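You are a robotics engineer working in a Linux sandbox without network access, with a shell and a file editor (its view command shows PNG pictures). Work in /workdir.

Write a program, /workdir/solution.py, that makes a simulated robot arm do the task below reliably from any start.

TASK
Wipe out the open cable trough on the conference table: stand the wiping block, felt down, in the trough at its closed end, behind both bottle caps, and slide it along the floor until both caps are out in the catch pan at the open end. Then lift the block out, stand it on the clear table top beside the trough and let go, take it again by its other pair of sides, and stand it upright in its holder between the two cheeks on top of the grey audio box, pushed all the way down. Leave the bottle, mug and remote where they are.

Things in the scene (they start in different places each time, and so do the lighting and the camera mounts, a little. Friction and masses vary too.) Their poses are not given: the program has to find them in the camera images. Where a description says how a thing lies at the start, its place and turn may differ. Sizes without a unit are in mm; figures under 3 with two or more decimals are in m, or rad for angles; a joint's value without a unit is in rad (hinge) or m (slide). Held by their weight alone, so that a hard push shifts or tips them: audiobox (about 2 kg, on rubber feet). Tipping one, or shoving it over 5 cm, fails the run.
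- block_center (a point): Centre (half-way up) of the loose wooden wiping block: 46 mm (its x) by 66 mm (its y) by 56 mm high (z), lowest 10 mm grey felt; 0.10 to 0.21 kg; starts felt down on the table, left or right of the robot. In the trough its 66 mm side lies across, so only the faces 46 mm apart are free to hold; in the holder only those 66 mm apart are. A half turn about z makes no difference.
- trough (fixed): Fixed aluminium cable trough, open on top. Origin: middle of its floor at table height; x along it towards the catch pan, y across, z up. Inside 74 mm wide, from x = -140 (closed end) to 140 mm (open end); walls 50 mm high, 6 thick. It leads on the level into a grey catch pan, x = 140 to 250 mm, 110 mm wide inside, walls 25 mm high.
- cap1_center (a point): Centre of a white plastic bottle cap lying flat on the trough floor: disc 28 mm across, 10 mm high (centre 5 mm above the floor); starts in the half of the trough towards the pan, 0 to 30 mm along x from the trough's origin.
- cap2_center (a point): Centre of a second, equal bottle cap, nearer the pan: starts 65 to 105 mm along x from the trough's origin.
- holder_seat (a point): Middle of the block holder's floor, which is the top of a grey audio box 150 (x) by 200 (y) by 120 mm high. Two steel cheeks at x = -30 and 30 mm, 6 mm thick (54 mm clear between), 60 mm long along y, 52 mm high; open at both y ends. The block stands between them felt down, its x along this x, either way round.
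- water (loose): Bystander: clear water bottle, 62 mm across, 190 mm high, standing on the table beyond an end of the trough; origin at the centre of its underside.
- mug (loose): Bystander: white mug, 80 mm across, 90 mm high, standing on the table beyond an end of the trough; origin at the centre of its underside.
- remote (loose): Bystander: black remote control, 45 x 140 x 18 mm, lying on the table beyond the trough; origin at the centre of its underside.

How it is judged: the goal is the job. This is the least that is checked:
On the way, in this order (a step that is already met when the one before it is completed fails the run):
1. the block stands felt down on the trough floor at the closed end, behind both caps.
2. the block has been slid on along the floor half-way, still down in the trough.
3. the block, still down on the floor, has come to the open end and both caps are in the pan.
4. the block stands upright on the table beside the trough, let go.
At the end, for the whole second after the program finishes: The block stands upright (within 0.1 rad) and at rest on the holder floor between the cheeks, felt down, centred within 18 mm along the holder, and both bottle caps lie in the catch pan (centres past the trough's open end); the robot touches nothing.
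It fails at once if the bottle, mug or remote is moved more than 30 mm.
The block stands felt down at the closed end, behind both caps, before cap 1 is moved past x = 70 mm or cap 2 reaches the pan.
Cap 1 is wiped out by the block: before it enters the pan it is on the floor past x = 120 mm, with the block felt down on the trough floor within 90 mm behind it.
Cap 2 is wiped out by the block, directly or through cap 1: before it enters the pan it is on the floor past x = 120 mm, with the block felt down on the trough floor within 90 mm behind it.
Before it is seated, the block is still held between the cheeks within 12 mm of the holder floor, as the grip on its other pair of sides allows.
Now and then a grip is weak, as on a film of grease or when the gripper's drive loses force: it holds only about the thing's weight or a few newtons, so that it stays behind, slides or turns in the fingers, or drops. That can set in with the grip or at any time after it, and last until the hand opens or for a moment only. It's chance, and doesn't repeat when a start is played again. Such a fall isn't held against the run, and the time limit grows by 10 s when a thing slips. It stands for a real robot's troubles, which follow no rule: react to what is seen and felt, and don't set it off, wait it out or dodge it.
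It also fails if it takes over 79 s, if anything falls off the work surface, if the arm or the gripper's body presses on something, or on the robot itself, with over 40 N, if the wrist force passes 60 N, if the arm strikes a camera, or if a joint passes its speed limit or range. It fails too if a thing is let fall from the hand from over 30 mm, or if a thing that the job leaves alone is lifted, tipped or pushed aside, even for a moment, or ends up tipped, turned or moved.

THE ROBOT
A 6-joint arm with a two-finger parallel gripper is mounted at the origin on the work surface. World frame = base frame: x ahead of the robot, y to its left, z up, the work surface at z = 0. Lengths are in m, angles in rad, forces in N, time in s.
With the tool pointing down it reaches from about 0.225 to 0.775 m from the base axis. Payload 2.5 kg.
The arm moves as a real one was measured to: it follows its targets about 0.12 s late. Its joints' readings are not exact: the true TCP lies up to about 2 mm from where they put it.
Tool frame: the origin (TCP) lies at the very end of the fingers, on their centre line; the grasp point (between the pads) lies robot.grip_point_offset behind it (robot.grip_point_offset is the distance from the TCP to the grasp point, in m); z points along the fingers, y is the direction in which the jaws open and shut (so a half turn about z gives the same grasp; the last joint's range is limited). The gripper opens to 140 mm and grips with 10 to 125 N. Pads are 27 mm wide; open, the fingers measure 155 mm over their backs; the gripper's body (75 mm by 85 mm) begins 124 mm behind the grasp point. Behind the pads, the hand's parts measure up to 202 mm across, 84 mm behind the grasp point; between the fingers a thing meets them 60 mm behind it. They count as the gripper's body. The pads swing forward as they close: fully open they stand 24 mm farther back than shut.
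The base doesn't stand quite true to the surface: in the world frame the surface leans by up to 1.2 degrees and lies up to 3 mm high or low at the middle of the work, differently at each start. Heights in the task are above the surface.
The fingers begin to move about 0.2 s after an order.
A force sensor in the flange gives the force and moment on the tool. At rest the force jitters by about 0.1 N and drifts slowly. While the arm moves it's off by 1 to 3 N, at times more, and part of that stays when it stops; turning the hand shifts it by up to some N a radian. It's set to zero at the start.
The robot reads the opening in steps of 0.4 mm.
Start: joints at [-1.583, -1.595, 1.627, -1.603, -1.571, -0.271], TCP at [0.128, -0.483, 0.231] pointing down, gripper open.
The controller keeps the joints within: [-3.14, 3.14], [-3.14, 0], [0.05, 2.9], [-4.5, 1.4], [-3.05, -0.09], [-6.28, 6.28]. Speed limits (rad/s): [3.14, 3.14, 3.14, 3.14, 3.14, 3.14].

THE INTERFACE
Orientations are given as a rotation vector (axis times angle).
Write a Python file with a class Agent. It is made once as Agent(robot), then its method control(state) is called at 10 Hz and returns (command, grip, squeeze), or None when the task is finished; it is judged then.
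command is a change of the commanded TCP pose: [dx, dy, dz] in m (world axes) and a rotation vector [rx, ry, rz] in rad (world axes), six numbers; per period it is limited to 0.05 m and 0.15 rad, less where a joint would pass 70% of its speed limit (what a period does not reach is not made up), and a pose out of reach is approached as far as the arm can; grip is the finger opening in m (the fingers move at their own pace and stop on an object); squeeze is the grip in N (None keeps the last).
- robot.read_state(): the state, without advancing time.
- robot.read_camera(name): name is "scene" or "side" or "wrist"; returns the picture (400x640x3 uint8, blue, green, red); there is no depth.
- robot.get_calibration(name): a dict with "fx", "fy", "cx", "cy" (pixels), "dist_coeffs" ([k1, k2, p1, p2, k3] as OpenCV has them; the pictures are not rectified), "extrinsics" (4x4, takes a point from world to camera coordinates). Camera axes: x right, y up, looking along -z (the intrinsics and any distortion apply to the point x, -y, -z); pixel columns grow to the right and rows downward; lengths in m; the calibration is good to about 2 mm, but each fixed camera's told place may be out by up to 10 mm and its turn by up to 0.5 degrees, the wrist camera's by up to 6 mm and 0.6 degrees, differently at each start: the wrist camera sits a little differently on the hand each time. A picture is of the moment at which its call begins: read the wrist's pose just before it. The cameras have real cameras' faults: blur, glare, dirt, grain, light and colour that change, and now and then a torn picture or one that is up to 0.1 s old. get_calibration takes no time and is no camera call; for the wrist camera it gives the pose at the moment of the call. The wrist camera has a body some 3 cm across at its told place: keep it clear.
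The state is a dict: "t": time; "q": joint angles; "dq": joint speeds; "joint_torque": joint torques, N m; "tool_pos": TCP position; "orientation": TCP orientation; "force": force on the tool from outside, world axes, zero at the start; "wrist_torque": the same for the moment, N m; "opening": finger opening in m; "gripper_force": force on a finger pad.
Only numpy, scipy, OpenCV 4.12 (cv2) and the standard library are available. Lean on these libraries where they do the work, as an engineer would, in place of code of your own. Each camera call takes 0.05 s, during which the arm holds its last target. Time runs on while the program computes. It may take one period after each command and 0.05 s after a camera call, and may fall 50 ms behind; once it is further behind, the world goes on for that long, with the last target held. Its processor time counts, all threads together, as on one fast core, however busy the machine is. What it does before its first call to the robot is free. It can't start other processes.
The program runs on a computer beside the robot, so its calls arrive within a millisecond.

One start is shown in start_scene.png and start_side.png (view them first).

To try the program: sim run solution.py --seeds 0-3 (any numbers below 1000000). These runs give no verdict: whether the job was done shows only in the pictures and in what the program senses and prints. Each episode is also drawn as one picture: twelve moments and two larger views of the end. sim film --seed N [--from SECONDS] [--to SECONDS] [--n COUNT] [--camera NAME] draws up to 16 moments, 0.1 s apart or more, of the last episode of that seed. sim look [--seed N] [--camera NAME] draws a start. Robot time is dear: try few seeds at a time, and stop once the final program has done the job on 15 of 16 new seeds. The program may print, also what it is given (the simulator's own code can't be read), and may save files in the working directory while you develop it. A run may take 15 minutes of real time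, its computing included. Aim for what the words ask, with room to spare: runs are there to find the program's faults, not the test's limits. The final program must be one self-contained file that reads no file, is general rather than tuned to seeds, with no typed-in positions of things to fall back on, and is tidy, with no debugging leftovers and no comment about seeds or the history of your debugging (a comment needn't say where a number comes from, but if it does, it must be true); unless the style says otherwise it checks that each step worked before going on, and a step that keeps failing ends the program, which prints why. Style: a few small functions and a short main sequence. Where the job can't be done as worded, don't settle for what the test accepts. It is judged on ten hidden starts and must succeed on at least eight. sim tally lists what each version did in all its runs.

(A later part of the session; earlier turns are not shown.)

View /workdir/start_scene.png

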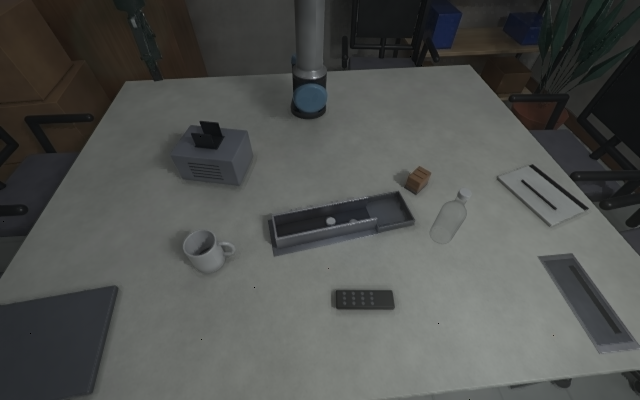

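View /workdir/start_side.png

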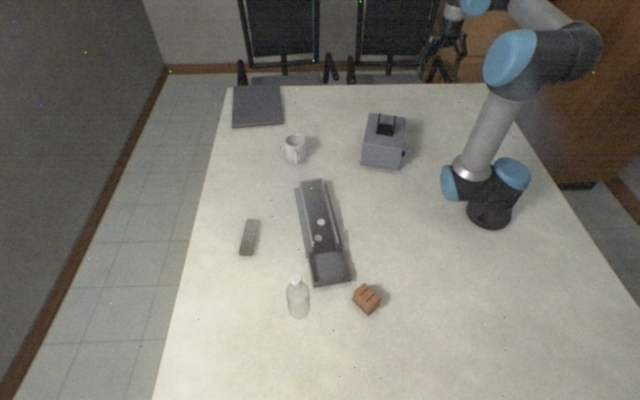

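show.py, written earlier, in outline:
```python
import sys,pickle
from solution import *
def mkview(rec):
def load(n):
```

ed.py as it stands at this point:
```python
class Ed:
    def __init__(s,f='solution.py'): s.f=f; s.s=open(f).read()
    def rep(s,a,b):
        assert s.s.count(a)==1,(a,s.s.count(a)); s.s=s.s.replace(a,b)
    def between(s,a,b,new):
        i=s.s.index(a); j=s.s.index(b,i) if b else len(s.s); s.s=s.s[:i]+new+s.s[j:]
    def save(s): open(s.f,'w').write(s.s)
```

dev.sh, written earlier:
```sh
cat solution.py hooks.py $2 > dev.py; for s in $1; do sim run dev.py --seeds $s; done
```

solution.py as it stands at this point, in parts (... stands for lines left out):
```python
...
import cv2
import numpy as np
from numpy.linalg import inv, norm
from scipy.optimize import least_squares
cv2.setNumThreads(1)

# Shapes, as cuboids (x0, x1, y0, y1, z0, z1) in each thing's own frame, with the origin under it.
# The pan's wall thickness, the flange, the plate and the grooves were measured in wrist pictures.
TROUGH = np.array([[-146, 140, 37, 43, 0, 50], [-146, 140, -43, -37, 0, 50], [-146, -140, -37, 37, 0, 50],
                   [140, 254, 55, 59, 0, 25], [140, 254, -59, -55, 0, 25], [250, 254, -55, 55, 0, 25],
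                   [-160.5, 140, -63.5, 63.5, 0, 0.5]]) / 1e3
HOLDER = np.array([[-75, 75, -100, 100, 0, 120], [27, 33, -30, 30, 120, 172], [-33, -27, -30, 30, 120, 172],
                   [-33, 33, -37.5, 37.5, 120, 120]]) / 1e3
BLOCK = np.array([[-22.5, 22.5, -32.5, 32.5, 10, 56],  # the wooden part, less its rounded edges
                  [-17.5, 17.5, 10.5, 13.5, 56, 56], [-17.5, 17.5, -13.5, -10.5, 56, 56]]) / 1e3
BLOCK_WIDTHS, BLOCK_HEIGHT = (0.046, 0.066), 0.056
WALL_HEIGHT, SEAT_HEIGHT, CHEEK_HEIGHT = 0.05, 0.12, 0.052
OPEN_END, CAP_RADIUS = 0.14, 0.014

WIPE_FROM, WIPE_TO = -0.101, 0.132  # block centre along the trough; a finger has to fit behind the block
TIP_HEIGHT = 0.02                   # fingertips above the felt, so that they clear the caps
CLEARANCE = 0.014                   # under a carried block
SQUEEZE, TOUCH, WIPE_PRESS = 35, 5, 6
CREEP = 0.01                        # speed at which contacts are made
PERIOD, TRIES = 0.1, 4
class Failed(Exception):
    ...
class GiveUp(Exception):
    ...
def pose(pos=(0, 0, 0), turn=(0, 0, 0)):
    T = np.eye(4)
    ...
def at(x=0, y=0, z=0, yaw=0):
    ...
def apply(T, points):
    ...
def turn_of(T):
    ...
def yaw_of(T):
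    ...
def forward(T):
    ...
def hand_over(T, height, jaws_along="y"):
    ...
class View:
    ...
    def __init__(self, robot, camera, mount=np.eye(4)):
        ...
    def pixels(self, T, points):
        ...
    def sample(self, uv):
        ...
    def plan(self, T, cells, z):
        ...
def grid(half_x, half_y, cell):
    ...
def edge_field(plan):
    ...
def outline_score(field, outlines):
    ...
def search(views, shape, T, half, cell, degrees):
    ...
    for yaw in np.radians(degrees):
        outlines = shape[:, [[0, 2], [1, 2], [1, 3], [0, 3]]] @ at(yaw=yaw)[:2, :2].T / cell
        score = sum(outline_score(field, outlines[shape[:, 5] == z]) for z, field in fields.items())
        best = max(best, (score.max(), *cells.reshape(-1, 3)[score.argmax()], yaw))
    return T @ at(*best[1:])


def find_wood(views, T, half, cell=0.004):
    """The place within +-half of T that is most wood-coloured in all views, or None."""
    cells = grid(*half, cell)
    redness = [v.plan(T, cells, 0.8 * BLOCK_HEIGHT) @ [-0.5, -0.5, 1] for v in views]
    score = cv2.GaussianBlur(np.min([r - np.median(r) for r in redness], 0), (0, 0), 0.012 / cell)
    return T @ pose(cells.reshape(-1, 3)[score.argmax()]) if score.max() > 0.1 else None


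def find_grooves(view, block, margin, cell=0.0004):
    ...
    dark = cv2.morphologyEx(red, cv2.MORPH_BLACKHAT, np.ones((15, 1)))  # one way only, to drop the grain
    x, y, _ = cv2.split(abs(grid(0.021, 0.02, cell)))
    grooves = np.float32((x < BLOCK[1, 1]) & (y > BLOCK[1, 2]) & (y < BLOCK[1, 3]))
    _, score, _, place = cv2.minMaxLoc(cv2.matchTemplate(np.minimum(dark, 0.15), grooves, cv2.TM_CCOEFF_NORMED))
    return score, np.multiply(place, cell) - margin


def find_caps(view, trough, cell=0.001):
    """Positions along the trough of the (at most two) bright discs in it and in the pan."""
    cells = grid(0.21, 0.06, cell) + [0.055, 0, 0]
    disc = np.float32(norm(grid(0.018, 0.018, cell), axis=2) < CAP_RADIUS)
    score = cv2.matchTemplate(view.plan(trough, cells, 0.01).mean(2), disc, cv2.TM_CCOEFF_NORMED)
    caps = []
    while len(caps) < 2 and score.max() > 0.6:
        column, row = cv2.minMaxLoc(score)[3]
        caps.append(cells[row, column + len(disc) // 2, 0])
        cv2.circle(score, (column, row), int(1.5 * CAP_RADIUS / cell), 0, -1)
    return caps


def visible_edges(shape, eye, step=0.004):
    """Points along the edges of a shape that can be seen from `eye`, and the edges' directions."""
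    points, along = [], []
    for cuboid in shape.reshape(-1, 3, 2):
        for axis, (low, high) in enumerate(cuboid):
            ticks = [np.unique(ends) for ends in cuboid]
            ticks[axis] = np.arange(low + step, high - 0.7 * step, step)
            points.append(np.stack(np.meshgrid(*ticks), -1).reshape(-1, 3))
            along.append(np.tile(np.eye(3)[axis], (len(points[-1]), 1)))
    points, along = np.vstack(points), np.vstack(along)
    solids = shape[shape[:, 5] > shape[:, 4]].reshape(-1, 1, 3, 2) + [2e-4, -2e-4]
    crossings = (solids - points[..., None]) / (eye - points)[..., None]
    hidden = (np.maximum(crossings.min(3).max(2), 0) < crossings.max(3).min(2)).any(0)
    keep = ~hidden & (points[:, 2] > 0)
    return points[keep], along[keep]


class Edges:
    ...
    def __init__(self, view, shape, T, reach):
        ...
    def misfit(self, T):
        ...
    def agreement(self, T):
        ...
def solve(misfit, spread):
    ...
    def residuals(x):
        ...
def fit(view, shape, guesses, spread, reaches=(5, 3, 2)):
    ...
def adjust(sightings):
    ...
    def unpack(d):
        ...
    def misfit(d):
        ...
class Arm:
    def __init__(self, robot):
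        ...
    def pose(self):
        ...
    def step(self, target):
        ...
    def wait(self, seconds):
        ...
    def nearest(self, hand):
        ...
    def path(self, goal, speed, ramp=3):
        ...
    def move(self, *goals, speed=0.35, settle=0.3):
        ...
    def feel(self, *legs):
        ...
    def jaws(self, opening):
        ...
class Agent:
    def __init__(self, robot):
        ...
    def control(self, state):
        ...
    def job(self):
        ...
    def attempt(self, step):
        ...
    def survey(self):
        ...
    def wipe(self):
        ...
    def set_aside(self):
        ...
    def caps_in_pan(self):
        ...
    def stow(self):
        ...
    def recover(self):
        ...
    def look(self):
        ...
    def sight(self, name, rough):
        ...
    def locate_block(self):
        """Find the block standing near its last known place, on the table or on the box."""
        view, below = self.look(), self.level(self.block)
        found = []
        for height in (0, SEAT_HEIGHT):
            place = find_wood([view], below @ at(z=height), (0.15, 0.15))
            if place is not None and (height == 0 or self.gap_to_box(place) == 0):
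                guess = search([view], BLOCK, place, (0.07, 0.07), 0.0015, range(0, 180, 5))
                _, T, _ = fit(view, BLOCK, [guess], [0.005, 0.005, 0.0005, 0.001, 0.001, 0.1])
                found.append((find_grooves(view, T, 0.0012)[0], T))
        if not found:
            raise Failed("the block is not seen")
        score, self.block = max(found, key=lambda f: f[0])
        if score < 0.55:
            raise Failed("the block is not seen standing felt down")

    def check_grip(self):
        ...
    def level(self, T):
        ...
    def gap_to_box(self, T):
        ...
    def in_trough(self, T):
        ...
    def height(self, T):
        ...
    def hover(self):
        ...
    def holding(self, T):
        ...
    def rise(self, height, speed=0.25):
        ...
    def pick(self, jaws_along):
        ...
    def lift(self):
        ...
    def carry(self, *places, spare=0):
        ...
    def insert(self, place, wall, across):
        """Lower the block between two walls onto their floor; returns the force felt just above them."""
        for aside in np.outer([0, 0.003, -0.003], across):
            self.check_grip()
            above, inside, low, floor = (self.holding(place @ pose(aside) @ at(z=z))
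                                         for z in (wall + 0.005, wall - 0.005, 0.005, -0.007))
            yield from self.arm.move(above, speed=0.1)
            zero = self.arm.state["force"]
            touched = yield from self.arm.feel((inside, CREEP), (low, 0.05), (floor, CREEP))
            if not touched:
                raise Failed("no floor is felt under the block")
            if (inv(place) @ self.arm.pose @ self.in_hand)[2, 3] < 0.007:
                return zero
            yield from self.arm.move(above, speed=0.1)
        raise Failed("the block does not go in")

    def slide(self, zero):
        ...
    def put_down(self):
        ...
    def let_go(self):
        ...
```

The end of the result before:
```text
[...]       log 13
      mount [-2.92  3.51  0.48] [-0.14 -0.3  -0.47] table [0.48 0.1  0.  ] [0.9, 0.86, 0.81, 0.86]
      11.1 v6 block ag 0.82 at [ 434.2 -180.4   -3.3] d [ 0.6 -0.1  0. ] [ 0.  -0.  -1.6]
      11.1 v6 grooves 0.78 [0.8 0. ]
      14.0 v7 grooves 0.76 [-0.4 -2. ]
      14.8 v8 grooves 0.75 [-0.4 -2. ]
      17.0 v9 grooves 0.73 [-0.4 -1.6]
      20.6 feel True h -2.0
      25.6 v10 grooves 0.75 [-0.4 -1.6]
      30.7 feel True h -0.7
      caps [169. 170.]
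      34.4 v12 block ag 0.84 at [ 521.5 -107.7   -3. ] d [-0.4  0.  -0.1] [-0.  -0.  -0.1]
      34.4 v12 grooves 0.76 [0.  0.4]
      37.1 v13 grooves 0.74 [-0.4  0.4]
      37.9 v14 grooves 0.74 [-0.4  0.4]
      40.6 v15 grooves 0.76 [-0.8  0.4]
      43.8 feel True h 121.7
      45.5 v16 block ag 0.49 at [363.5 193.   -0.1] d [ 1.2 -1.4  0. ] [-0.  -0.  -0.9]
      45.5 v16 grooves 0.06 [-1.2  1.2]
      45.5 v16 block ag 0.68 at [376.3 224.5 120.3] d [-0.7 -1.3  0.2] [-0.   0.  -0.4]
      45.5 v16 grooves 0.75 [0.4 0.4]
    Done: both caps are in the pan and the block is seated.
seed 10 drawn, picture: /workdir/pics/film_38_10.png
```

```bash
cd /workdir; cat > t6.py <<'E'
from show import *
class R:
    def __init__(s,o): s.o=o; s.i=0
    def get_calibration(s,n): return s.o[n][0]
    def read_camera(s,n): s.i+=1; return s.o[n][1][s.i%3]
sets=[]
for i in range(16):
    r=R(pickle.load(open(f'd/p{i}.pkl','rb'))); sets.append([View(r,n) for n in ('scene','side')])
L=load(11); sets.append([mkview(v) for v in L['views'][:2]])
if __name__=='__main__':
  cells=grid(.38,.62,.004)
  V=sets[-1]; P=[np.exp(v.plan(at(.5),cells,.045)) for v in V]
  cv2.imwrite('m.png',cv2.resize(np.hstack(P)*1.5,None,fx=3,fy=3))
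  for V in sets:
    o=[]
    for mode in (0,1):
        red=[]
        for v in V:
            p=v.plan(at(.5),cells,.045)
            if mode: p=np.exp(p); p=p/np.median(p,(0,1)); p=np.log(p+.5)*2
            r=p@[-.5,-.5,1]; red.append(r-np.median(r))
        sc=cv2.GaussianBlur(np.min(red,0),(0,0),3)
        for k in range(2):
            _,m,_,l=cv2.minMaxLoc(sc); o+=[round(m,2),(cells[l[1],l[0],:2]+[.5,0]).round(2).tolist()]; cv2.circle(sc,l,18,0,-1)
    print(o)
E
python3 t6.py
```

View /workdir/m.png

```text
[0.26, [0.52, 0.35], 0.01, [0.22, 0.56], 0.28, [0.52, 0.35], 0.01, [0.54, 0.28]]
[0.33, [0.39, -0.39], 0.02, [0.74, -0.31], 0.3, [0.39, -0.4], 0.03, [0.43, -0.34]]
[0.39, [0.44, 0.39], 0.02, [0.77, -0.01], 0.43, [0.44, 0.39], 0.03, [0.77, -0.01]]
[0.32, [0.46, -0.33], 0.02, [0.76, 0.13], 0.34, [0.46, -0.33], 0.02, [0.76, 0.13]]
[0.26, [0.42, -0.32], 0.04, [0.12, 0.02], 0.27, [0.42, -0.32], 0.04, [0.31, 0.29]]
[0.32, [0.32, 0.37], 0.01, [0.23, -0.11], 0.34, [0.32, 0.37], 0.01, [0.23, -0.11]]
[0.27, [0.49, 0.3], 0.03, [0.67, -0.35], 0.31, [0.48, 0.3], 0.04, [0.67, -0.35]]
[0.34, [0.36, -0.3], 0.01, [0.4, -0.24], 0.35, [0.36, -0.3], 0.01, [0.35, -0.37]]
[0.18, [0.45, -0.19], 0.01, [0.12, 0.06], 0.2, [0.45, -0.2], 0.01, [0.12, 0.05]]
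[0.29, [0.33, 0.29], 0.01, [0.39, 0.25], 0.34, [0.33, 0.29], 0.01, [0.39, 0.25]]
[0.32, [0.44, -0.17], 0.01, [0.51, -0.17], 0.37, [0.44, -0.17], 0.01, [0.51, -0.17]]
[0.29, [0.32, -0.34], 0.04, [0.28, -0.4], 0.31, [0.32, -0.35], 0.03, [0.28, -0.41]]
[0.29, [0.5, 0.32], 0.0, [0.12, -0.44], 0.32, [0.5, 0.32], 0.0, [0.12, -0.44]]
[0.32, [0.38, 0.34], 0.01, [0.4, 0.27], 0.36, [0.38, 0.34], 0.01, [0.4, 0.27]]
[0.29, [0.48, -0.22], 0.01, [0.52, -0.16], 0.3, [0.48, -0.22], 0.02, [0.52, -0.16]]
[0.34, [0.37, -0.3], 0.01, [0.77, -0.37], 0.36, [0.37, -0.3], 0.01, [0.77, -0.36]]
[0.35, [0.37, -0.3], 0.01, [0.77, -0.36], 0.36, [0.37, -0.3], 0.01, [0.77, -0.36]]
[ WARN:0@0.323] global loadsave.cpp:1063 imwrite_ Unsupported depth image for selected encoder is fallbacked to CV_8U.
```

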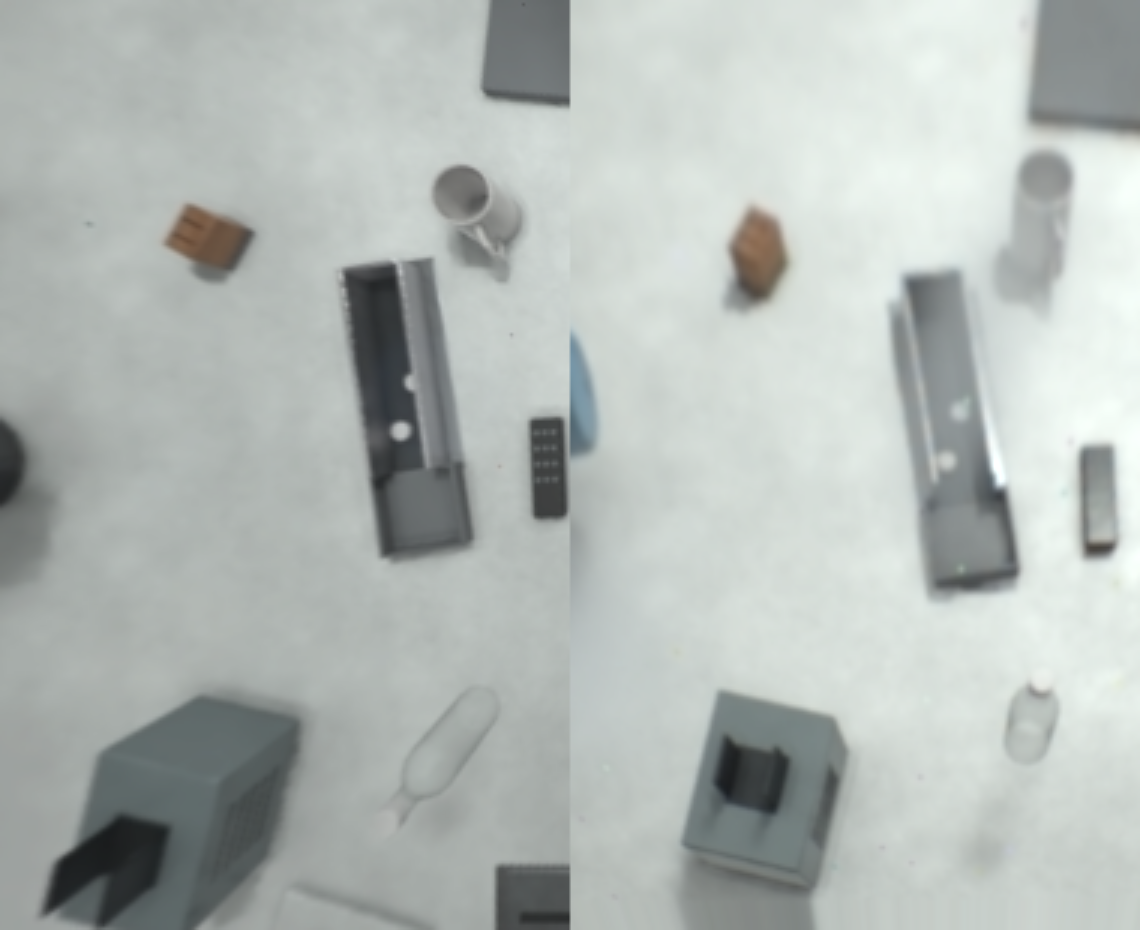

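```bash
cd /workdir; python3 - <<'E'
from ed import Ed
e=Ed()
e.between("    redness = [v.plan","    return T @ pose(cells",'''    plans = [np.exp(v.plan(T, cells, 0.8 * BLOCK_HEIGHT)) for v in views]
    redness = [np.log(p / np.median(p, (0, 1)) + 0.5) @ [-1, -1, 2] for p in plans]  # the 0.5 mutes dark tints
    score = cv2.GaussianBlur(np.min(redness, 0), (0, 0), 0.012 / cell)
''')
e.save()
E
cat > t7.py <<'E'
from t6 import *
def peaks(v,T):
    cells=grid(.15,.15,.004); p=np.exp(v.plan(T,cells,.045)); sc=cv2.GaussianBlur(np.log(p/np.median(p,(0,1))+.5)@[-1,-1,2],(0,0),3);o=[]
    for k in range(2):
        _,m,_,l=cv2.minMaxLoc(sc); o+=[round(m,2),cells[l[1],l[0],:2].round(2).tolist()]; cv2.circle(sc,l,20,0,-1)
    return o
for l in range(1,14):
    L=load(l); print(l,[peaks(mkview(L['views'][i]),at(*L['views'][i][4]['tool_pos'][:2])) for i,sh,T in L['fits'] if len(sh)==3][:2])
cells=grid(.38,.62,.004)
for V in sets:
  o=[]
  for shape,deg in ((TROUGH[:-1],360),(HOLDER,180)):
    F={z:sum(edge_field(v.plan(at(.5),cells,z)) for v in V) for z in set(shape[:,5])}
    S=np.array([sum(outline_score(f,(shape[:,[[0,2],[1,2],[1,3],[0,3]]]@at(yaw=y)[:2,:2].T/.004)[shape[:,5]==z]) for z,f in F.items()) for y in np.radians(range(0,deg,5))])
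    k,r,c=np.unravel_index(S.argmax(),S.shape); m=S.max()
    for dk in range(-2,3): S[(k+dk)%len(S),max(r-5,0):r+6,max(c-5,0):c+6]=0
    k2,r2,c2=np.unravel_index(S.argmax(),S.shape)
    o+=[round(m),round(S.max()),(int(k2-k)*5,int(r2-r)*4,int(c2-c)*4)]
  print(o)
E
python3 t7.py
```

```text
1 [[0.37, [0.0, 0.0], 0.03, [0.11, -0.15]], [0.37, [-0.0, -0.0], 0.07, [-0.13, 0.15]]]
2 [[0.35, [-0.0, -0.01], 0.19, [-0.15, 0.11]], [0.34, [-0.0, -0.0], 0.28, [-0.15, -0.0]]]
3 [[0.31, [-0.02, -0.01], 0.01, [-0.12, 0.15]], [0.26, [-0.01, -0.01], 0.01, [-0.11, -0.07]]]
4 [[0.36, [0.01, -0.01], 0.02, [-0.15, -0.08]], [0.35, [0.0, 0.0], 0.05, [-0.11, 0.15]]]
5 [[0.35, [-0.0, -0.01], 0.19, [-0.15, 0.11]], [0.39, [0.0, 0.01], 0.18, [0.03, 0.1]]]
6 [[0.36, [0.01, -0.01], 0.02, [-0.15, -0.09]], [0.35, [0.0, 0.0], 0.06, [-0.1, 0.15]]]
7 [[0.33, [0.0, -0.0], 0.12, [-0.05, 0.15]], [0.37, [-0.0, 0.0], 0.06, [-0.07, 0.15]]]
8 [[0.35, [-0.01, 0.0], 0.04, [-0.03, 0.08]], [0.35, [-0.0, 0.01], 0.07, [-0.15, 0.15]]]
9 [[0.45, [-0.0, 0.0], 0.02, [0.15, -0.12]], [0.47, [0.0, 0.0], 0.01, [-0.11, 0.15]]]
10 [[0.35, [0.0, 0.01], 0.01, [-0.15, -0.09]], [0.37, [-0.0, -0.0], 0.07, [-0.15, 0.12]]]
11 [[0.37, [-0.0, -0.01], 0.23, [-0.15, -0.13]], [0.25, [0.09, -0.11], 0.18, [-0.13, -0.01]]]
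12 [[0.36, [-0.01, -0.01], 0.07, [-0.06, 0.15]], [0.34, [0.0, 0.0], 0.09, [-0.11, 0.15]]]
13 [[0.38, [0.0, -0.01], 0.04, [-0.07, 0.15]], [0.37, [0.0, 0.0], 0.03, [-0.09, 0.15]]]
[629, 533, (180, 96, 16), 191, 154, (0, 24, 4)]
[579, 524, (-5, -24, 4), 303, 142, (0, 32, 4)]
[581, 511, (185, 100, 8), 223, 146, (165, 4, -4)]
[615, 538, (180, 80, 0), 247, 138, (15, -4, 0)]
[632, 545, (0, 24, 4), 230, 175, (0, -4, 24)]
[653, 587, (0, 24, 4), 245, 184, (0, 24, -4)]
[600, 529, (175, 92, 4), 290, 149, (165, 0, -12)]
[656, 569, (180, 88, 8), 219, 149, (15, 0, -8)]
[571, 482, (0, 24, 0), 222, 163, (0, 0, 24)]
[615, 544, (0, 24, 0), 211, 143, (-5, 24, 0)]
[640, 539, (180, 92, 12), 309, 142, (0, 24, -4)]
[639, 523, (0, 24, 0), 225, 127, (15, 0, -8)]
[624, 534, (0, -24, 0), 327, 175, (165, 0, 0)]
[672, 547, (0, -24, -4), 331, 203, (165, -4, -4)]
[631, 540, (0, 24, -4), 285, 152, (15, 0, -4)]
[495, 429, (185, 92, 16), 309, 157, (-15, 4, 4)]
[495, 429, (185, 92, 16), 309, 157, (-15, 4, 4)]
```

```bash
cd /workdir; python3 - <<'E'
from ed import Ed
e=Ed()
e.between("def find_wood","    return T @ pose(cells",'''def find_wood(views, T, half, hand_gap=None, cell=0.004):
    """The place within +-half of T that is most wood-coloured in all views, or None.

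    For a wrist view, `hand_gap` is the finger opening: the fingers are left out, as they mirror colours.
    """
    cells = grid(*half, cell) + [0, 0, 0.8 * BLOCK_HEIGHT]
    redness = []
    for view in views:
        uv = view.pixels(T, cells)
        colours = view.sample(uv)
        red = np.log(colours / np.median(colours, (0, 1)) + 0.5) @ [-1, -1, 2]
        if hand_gap:
            column, row = abs(uv[..., 0] - view.cal["cx"]), uv[..., 1]
            red[(row > 330) | (row > 225) & (column > 700 * hand_gap)] = 0
        redness.append(red)
    score = cv2.GaussianBlur(np.min(redness, 0), (0, 0), 0.012 / cell)
''')
e.rep("return T @ pose(cells.reshape(-1, 3)[score.argmax()]) if","return T @ at(*cells.reshape(-1, 3)[score.argmax(), :2]) if")
e.rep("(0.15, 0.15))",'(0.15, 0.15), self.arm.state["opening"])')
e.save()
E
cat > walls.py <<'E'
_ins = Agent.insert
def _insert(s, place, wall, across):
    z = yield from _ins(s, place, wall, across)
    a = s.arm; home = a.target; up = home @ at(z=-0.004); ax = place[:3,:3] @ across; out = []
    for sg in (1, -1):
        yield from a.move(up, speed=.03); f0 = a.state['force']
        for T in a.path(pose(sg*ax*.009) @ up, .005, 1):
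            yield from a.step(T)
            if (f0 - a.state['force']) @ ax * sg > 2.5: break
        out.append((a.pose[:3,3] - up[:3,3]) @ ax * 1e3)
    print('  WALLS', np.array(out), 'centre error %.1f' % np.mean(out))
    yield from a.move(up, speed=.03); yield from a.move(home, speed=.01)
    return z
Agent.insert = _insert
E
sh dev.sh "15 20 21 22 23 24" walls.py | grep -v -e " ag " -e "^1 run" -e printed: -e "grooves 0.[78]" -e drawn
```

```text
seed 15: ran (59.03 s, 2.27 s of it while the program computed)
  peaks (forces smoothed over 0.04 s; joint_speed as a share of its limit): {'wrist_N': 12.08, 'joint_speed': 0.55}
      log 14
      mount [-3.61  0.77 -0.44] [-0.28 -0.44 -0.26] table [ 0.63 -0.3   0.  ] [0.84, 0.82, 0.79, 0.85]
      21.7 feel True h 1.0
      WALLS [ 3.99 -4.29] centre error -0.1
      36.7 feel True h 1.0
      caps [169. 169.]
      50.5 feel True h 123.5
      WALLS [ 5.15 -3.09] centre error 1.0
      57.5 v16 grooves -0.13 [ 1.2 -1.2]
    Done: both caps are in the pan and the block is seated.
seed 20: ran (56.59 s, 2.34 s of it while the program computed)
  peaks (forces smoothed over 0.04 s; joint_speed as a share of its limit): {'wrist_N': 25.43, 'joint_speed': 0.56}
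      log 15
      mount [ 0.37  2.69 -0.42] [ 0.01 -0.15 -0.31] table [-0.37 -0.84 -0.  ] [0.84, 0.79, 0.9, 0.9]
      20.5 feel True h 2.8
      WALLS [ 3.81 -4.28] centre error -0.2
      35.4 feel True h 2.7
      caps [168. 169.]
      48.1 feel True h 122.6
      WALLS [ 4.81 -3.56] centre error 0.6
      55.0 v16 grooves -0.19 [ 1.2 -1.2]
    Done: both caps are in the pan and the block is seated.
seed 21: ran (55.63 s, 2.28 s of it while the program computed)
  peaks (forces smoothed over 0.04 s; joint_speed as a share of its limit): {'wrist_N': 23.63, 'joint_speed': 0.56}
      log 16
      mount [-0.79 -0.85 -1.11] [-0.01  0.34 -0.15] table [-0.23  0.61  0.  ] [0.86, 0.88, 0.89, 0.89]
      19.4 feel True h 1.5
      WALLS [ 4.28 -3.82] centre error 0.2
      34.4 feel True h 1.8
      caps [170. 170.]
      47.3 feel True h 122.2
      WALLS [ 4.18 -4.07] centre error 0.1
      54.1 v16 grooves 0.36 [-1.2 -1.2]
    Done: both caps are in the pan and the block is seated.
seed 22: ran (58.9 s, 2.25 s of it while the program computed)
  peaks (forces smoothed over 0.04 s; joint_speed as a share of its limit): {'wrist_N': 18.27, 'joint_speed': 0.55}
      log 17
      mount [1.39 2.53 1.09] [ 0.1  -0.04 -0.51] table [-0.5  -0.03  0.  ] [0.93, 0.91, 0.84, 0.81]
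      22.1 feel True h -0.1
      WALLS [ 3.84 -4.12] centre error -0.1
      37.2 feel True h 0.8
      caps [170. 170.]
      50.5 feel True h 123.2
      WALLS [ 5.45 -2.8 ] centre error 1.3
      57.3 v16 grooves 0.20 [-1.2 -1.2]
    Done: both caps are in the pan and the block is seated.
seed 23: ran (63.67 s, 2.27 s of it while the program computed)
  peaks (forces smoothed over 0.04 s; joint_speed as a share of its limit): {'wrist_N': 11.46, 'joint_speed': 0.55}
      log 18
      mount [-1.26  3.6  -1.27] [-0.09  0.41  0.01] table [ 0.05 -0.61  0.  ] [0.84, 0.8, 0.89, 0.87]
      20.3 feel True h 4.6
      WALLS [ 5.38 -2.7 ] centre error 1.3
      34.9 feel True h 2.3
      caps [169. 169.]
      41.6 weak=True 7.8
    42.2 s, stow: the block has slipped in the fingers
      44.4 feel False h -5.9
      44.4 weak=False 7.8
      55.3 feel True h 124.3
      WALLS [ 4.59 -3.58] centre error 0.5
      62.1 v19 grooves -0.12 [-1.2 -1.2]
    Done: both caps are in the pan and the block is seated.
seed 24: ran (66.32 s, 2.22 s of it while the program computed)
  peaks (forces smoothed over 0.04 s; joint_speed as a share of its limit): {'wrist_N': 21.81, 'joint_speed': 0.5}
      log 19
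      mount [-5.27 -2.76  1.33] [ 0.28 -0.03 -0.47] table [ 1.52 -0.78  0.  ] [0.91, 0.86, 0.86, 0.96]
      20.1 feel True h 5.5
      WALLS [ 4.2  -3.78] centre error 0.2
      34.7 feel True h 4.2
      caps [-35. 170.]
      47.5 feel True h 2.2
      WALLS [ 3.31 -4.74] centre error -0.7
      62.6 feel True h 0.6
      caps [-36. 170.]
    Stopped: the caps are not both seen in the pan after two wipes
```

```bash
cd /workdir; python3 - <<'E'
from show import *
L=load(19)
t=[tile(L,i,False) for i in (2,3,4,5,11,6)]
cv2.imwrite('m.png',np.vstack([np.hstack(t[i:i+2]) for i in (0,2,4)]))
for i,sh,T in L['fits']: print(i,(T[:3,3]*1e3).round(1),T[:2,2].round(3))
E
python3 show.py 19 t 24 31 4
```

View /workdir/m.png

```text
2 [ 400.  -375.1  -13. ] [-0.014 -0.007]
3 [ 398.7 -363.9  -13.2] [-0.016 -0.019]
4 [ 596.1 -111.2   -2.8] [-0.017 -0.028]
5 [ 597.3 -110.9   -3.6] [-0.02  -0.029]
6 [344.  321.6   6.8] [-0.014 -0.026]
12 [457.5 -97.9  -2.1] [-0.014 -0.027]
24.1 [ -101.3    -0.7    29.3] 29.4 [   -1.1    -0.6    -2.1] 44.8 35.2 _insert/move/wait/step
24.5 [ -101.3    -0.4    28.9] 27.8 [   -1.2    -0.7    -2.0] 44.8 35.2 _insert/move/step
24.9 [ -101.3    -0.4    26.2] 25.4 [   -1.2    -0.8    -1.6] 44.8 35.2 _insert/move/step
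25.3 [ -101.5    -0.7    25.8] 25.4 [   -0.7     0.2     4.1] 44.8 35.8 slide/step
25.7 [  -90.4    -0.8    25.6] 25.3 [   -2.9    -0.8     3.1] 44.8 35.7 slide/step
26.1 [  -66.5    -0.7    25.4] 25.1 [   -2.9    -0.9     1.8] 44.8 35.6 slide/step
26.5 [  -42.6    -0.8    25.1] 24.8 [   -2.2    -0.3     1.2] 44.8 35.6 slide/step
26.9 [  -18.7    -0.8    24.9] 24.5 [   -2.7    -0.8     1.8] 44.8 35.6 slide/step
27.3 [    5.3    -0.8    24.6] 24.3 [   -1.9    -1.1     1.9] 44.8 35.6 slide/step
27.7 [   29.2    -0.7    24.3] 24.0 [   -2.6    -1.3     1.5] 44.8 35.6 slide/step
28.1 [   53.2    -0.8    24.1] 23.8 [   -1.8    -0.9     1.9] 44.8 35.6 slide/step
28.5 [   77.1    -0.8    23.8] 23.5 [   -2.1    -0.2     1.8] 44.8 35.6 slide/step
28.9 [  101.0    -0.8    23.6] 23.2 [   -2.3    -0.6     1.4] 44.8 35.6 slide/step
29.3 [  124.7    -0.8    23.3] 23.0 [   -2.3    -0.5     2.0] 44.8 35.6 slide/step
29.7 [  131.9    -0.6    23.4] 29.0 [   -1.4    -0.9    -2.0] 44.8 35.3 lift/move/step
30.1 [  132.1    -0.5    34.1] 35.0 [   -2.2    -0.6    -2.0] 44.8 35.2 lift/move/wait/step
30.7 [  132.1    -0.1    43.4] 75.8 [   -1.0    -0.5    -3.5] 44.8 35.2 carry/rise/move/step
```

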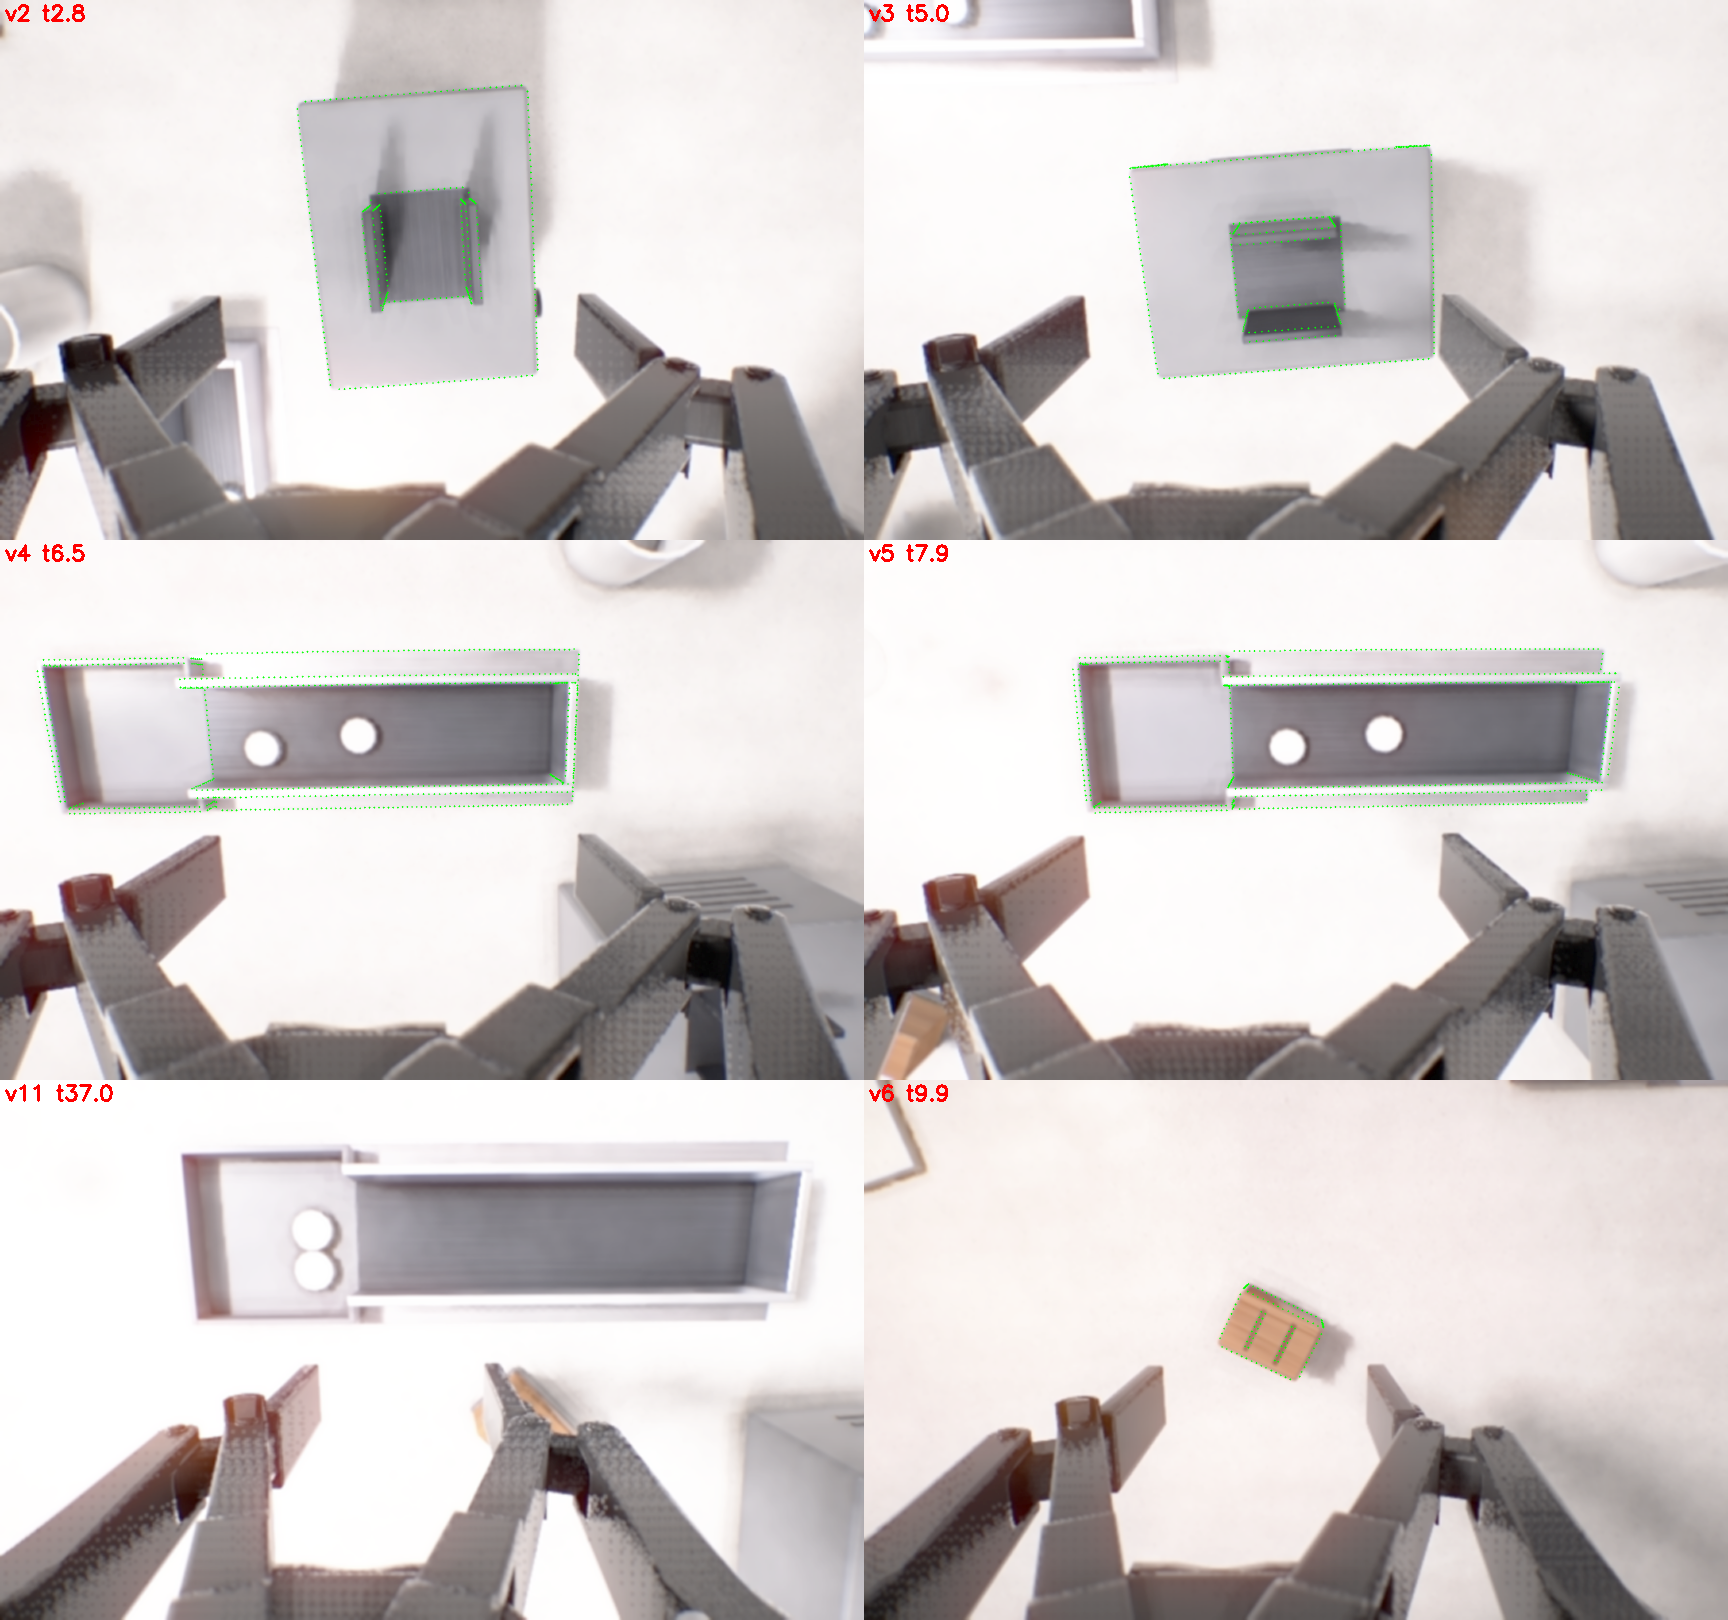

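```bash
cd /workdir; python3 - <<'E'
from ed import Ed
e=Ed()
e.rep("HOLDER = np.array([[-75, 75, -100, 100, 0, 120], [27, 33, -30, 30, 120, 172], [-33, -27, -30, 30, 120, 172],\n                   [-33, 33, -37.5, 37.5, 120, 120]]) / 1e3",
"HOLDER = np.array([[-74.3, 74.3, -99.3, 99.3, 0, 120],  # the box, less its rounded edges\n                   [27, 33, -30, 30, 120, 172], [-33, -27, -30, 30, 120, 172],\n                   [-33, 33, -37.5, 37.5, 120, 120]]) / 1e3")
e.between("def find_caps","def visible_edges",'''def find_caps(view, trough, cell=0.001):
    """Positions along the trough of the (at most two) discs, brighter than their rims, in it and in the pan."""
    cells = grid(0.21, 0.06, cell) + [0.055, 0, 0]
    grey = view.plan(trough, cells, 0.01).mean(2)
    slope = np.dstack([cv2.Sobel(grey, -1, *order, scale=1 / 8) for order in ((1, 0), (0, 1))])
    slope /= np.sqrt((slope ** 2).sum(2, keepdims=True) + 0.01 ** 2)
    offsets = grid(0.018, 0.018, cell)[..., :2]
    ring = abs(norm(offsets, axis=2) - CAP_RADIUS) < cell
    inward = np.float32(-offsets / CAP_RADIUS * ring[..., None] / ring.sum())
    score = cv2.matchTemplate(slope, inward, cv2.TM_CCORR)
    caps = []
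    while len(caps) < 2 and score.max() > CAPTH:
        column, row = cv2.minMaxLoc(score)[3]
        caps.append(cells[row, column + len(ring) // 2, 0])
        cv2.circle(score, (column, row), int(1.5 * CAP_RADIUS / cell), 0, -1)
    return caps


''')
e.rep("(wall + 0.005, wall - 0.005, 0.005, -0.007))","(wall + 0.007, wall - 0.005, 0.008, -0.008))")
e.rep("[2, 3] < 0.007:","[2, 3] < 0.009:")
e.save()
E
cat > t8.py <<'E'
from show import *
import inspect,solution
src=inspect.getsource(find_caps).replace("< 2 and score.max() > CAPTH","< 3").replace("cells[row, column + len(ring) // 2, 0]","(round(cells[row, column + len(ring) // 2, 0]*1e3),round(float(score.max()),2))")
exec(src)
for l in range(1,20):
    L=load(l)
    for i,v in enumerate(L['views']):
        p=apply(inv(L['trough']),v[4]['tool_pos'])
        if abs(p[0]-.1)<.005 and abs(p[2]-.16)<.005: print(l,i,find_caps(mkview(v),L['trough']))
E
python3 t8.py; sed -i 's/CAPTH/0.5/' solution.py
```

```text
1 11 [(169, 0.94), (198, 0.92), (225, 0.71)]
2 18 [(170, 0.98), (170, 0.96), (138, 0.65)]
3 11 [(170, 0.96), (170, 0.95), (164, 0.58)]
4 11 [(170, 0.97), (169, 0.97), (-120, 0.66)]
5 11 [(170, 0.97), (170, 0.97), (138, 0.65)]
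6 11 [(170, 0.97), (170, 0.97), (-120, 0.67)]
7 11 [(169, 0.98), (169, 0.98), (224, 0.65)]
8 11 [(169, 0.98), (169, 0.96), (101, 0.53)]
9 11 [(168, 0.99), (168, 0.99), (-84, 0.71)]
10 11 [(169, 0.98), (169, 0.96), (-102, 0.6)]
12 11 [(170, 0.98), (170, 0.96), (-114, 0.69)]
13 11 [(169, 0.96), (169, 0.96), (-113, 0.62)]
14 11 [(169, 0.99), (169, 0.99), (-106, 0.55)]
15 11 [(169, 0.98), (169, 0.97), (-104, 0.68)]
16 11 [(170, 0.96), (170, 0.9), (-113, 0.54)]
17 11 [(170, 0.98), (169, 0.97), (-119, 0.6)]
18 11 [(169, 0.97), (169, 0.96), (140, 0.51)]
19 11 [(170, 0.91), (169, 0.91), (-117, 0.61)]
19 17 [(169, 0.91), (170, 0.91), (-117, 0.59)]
```

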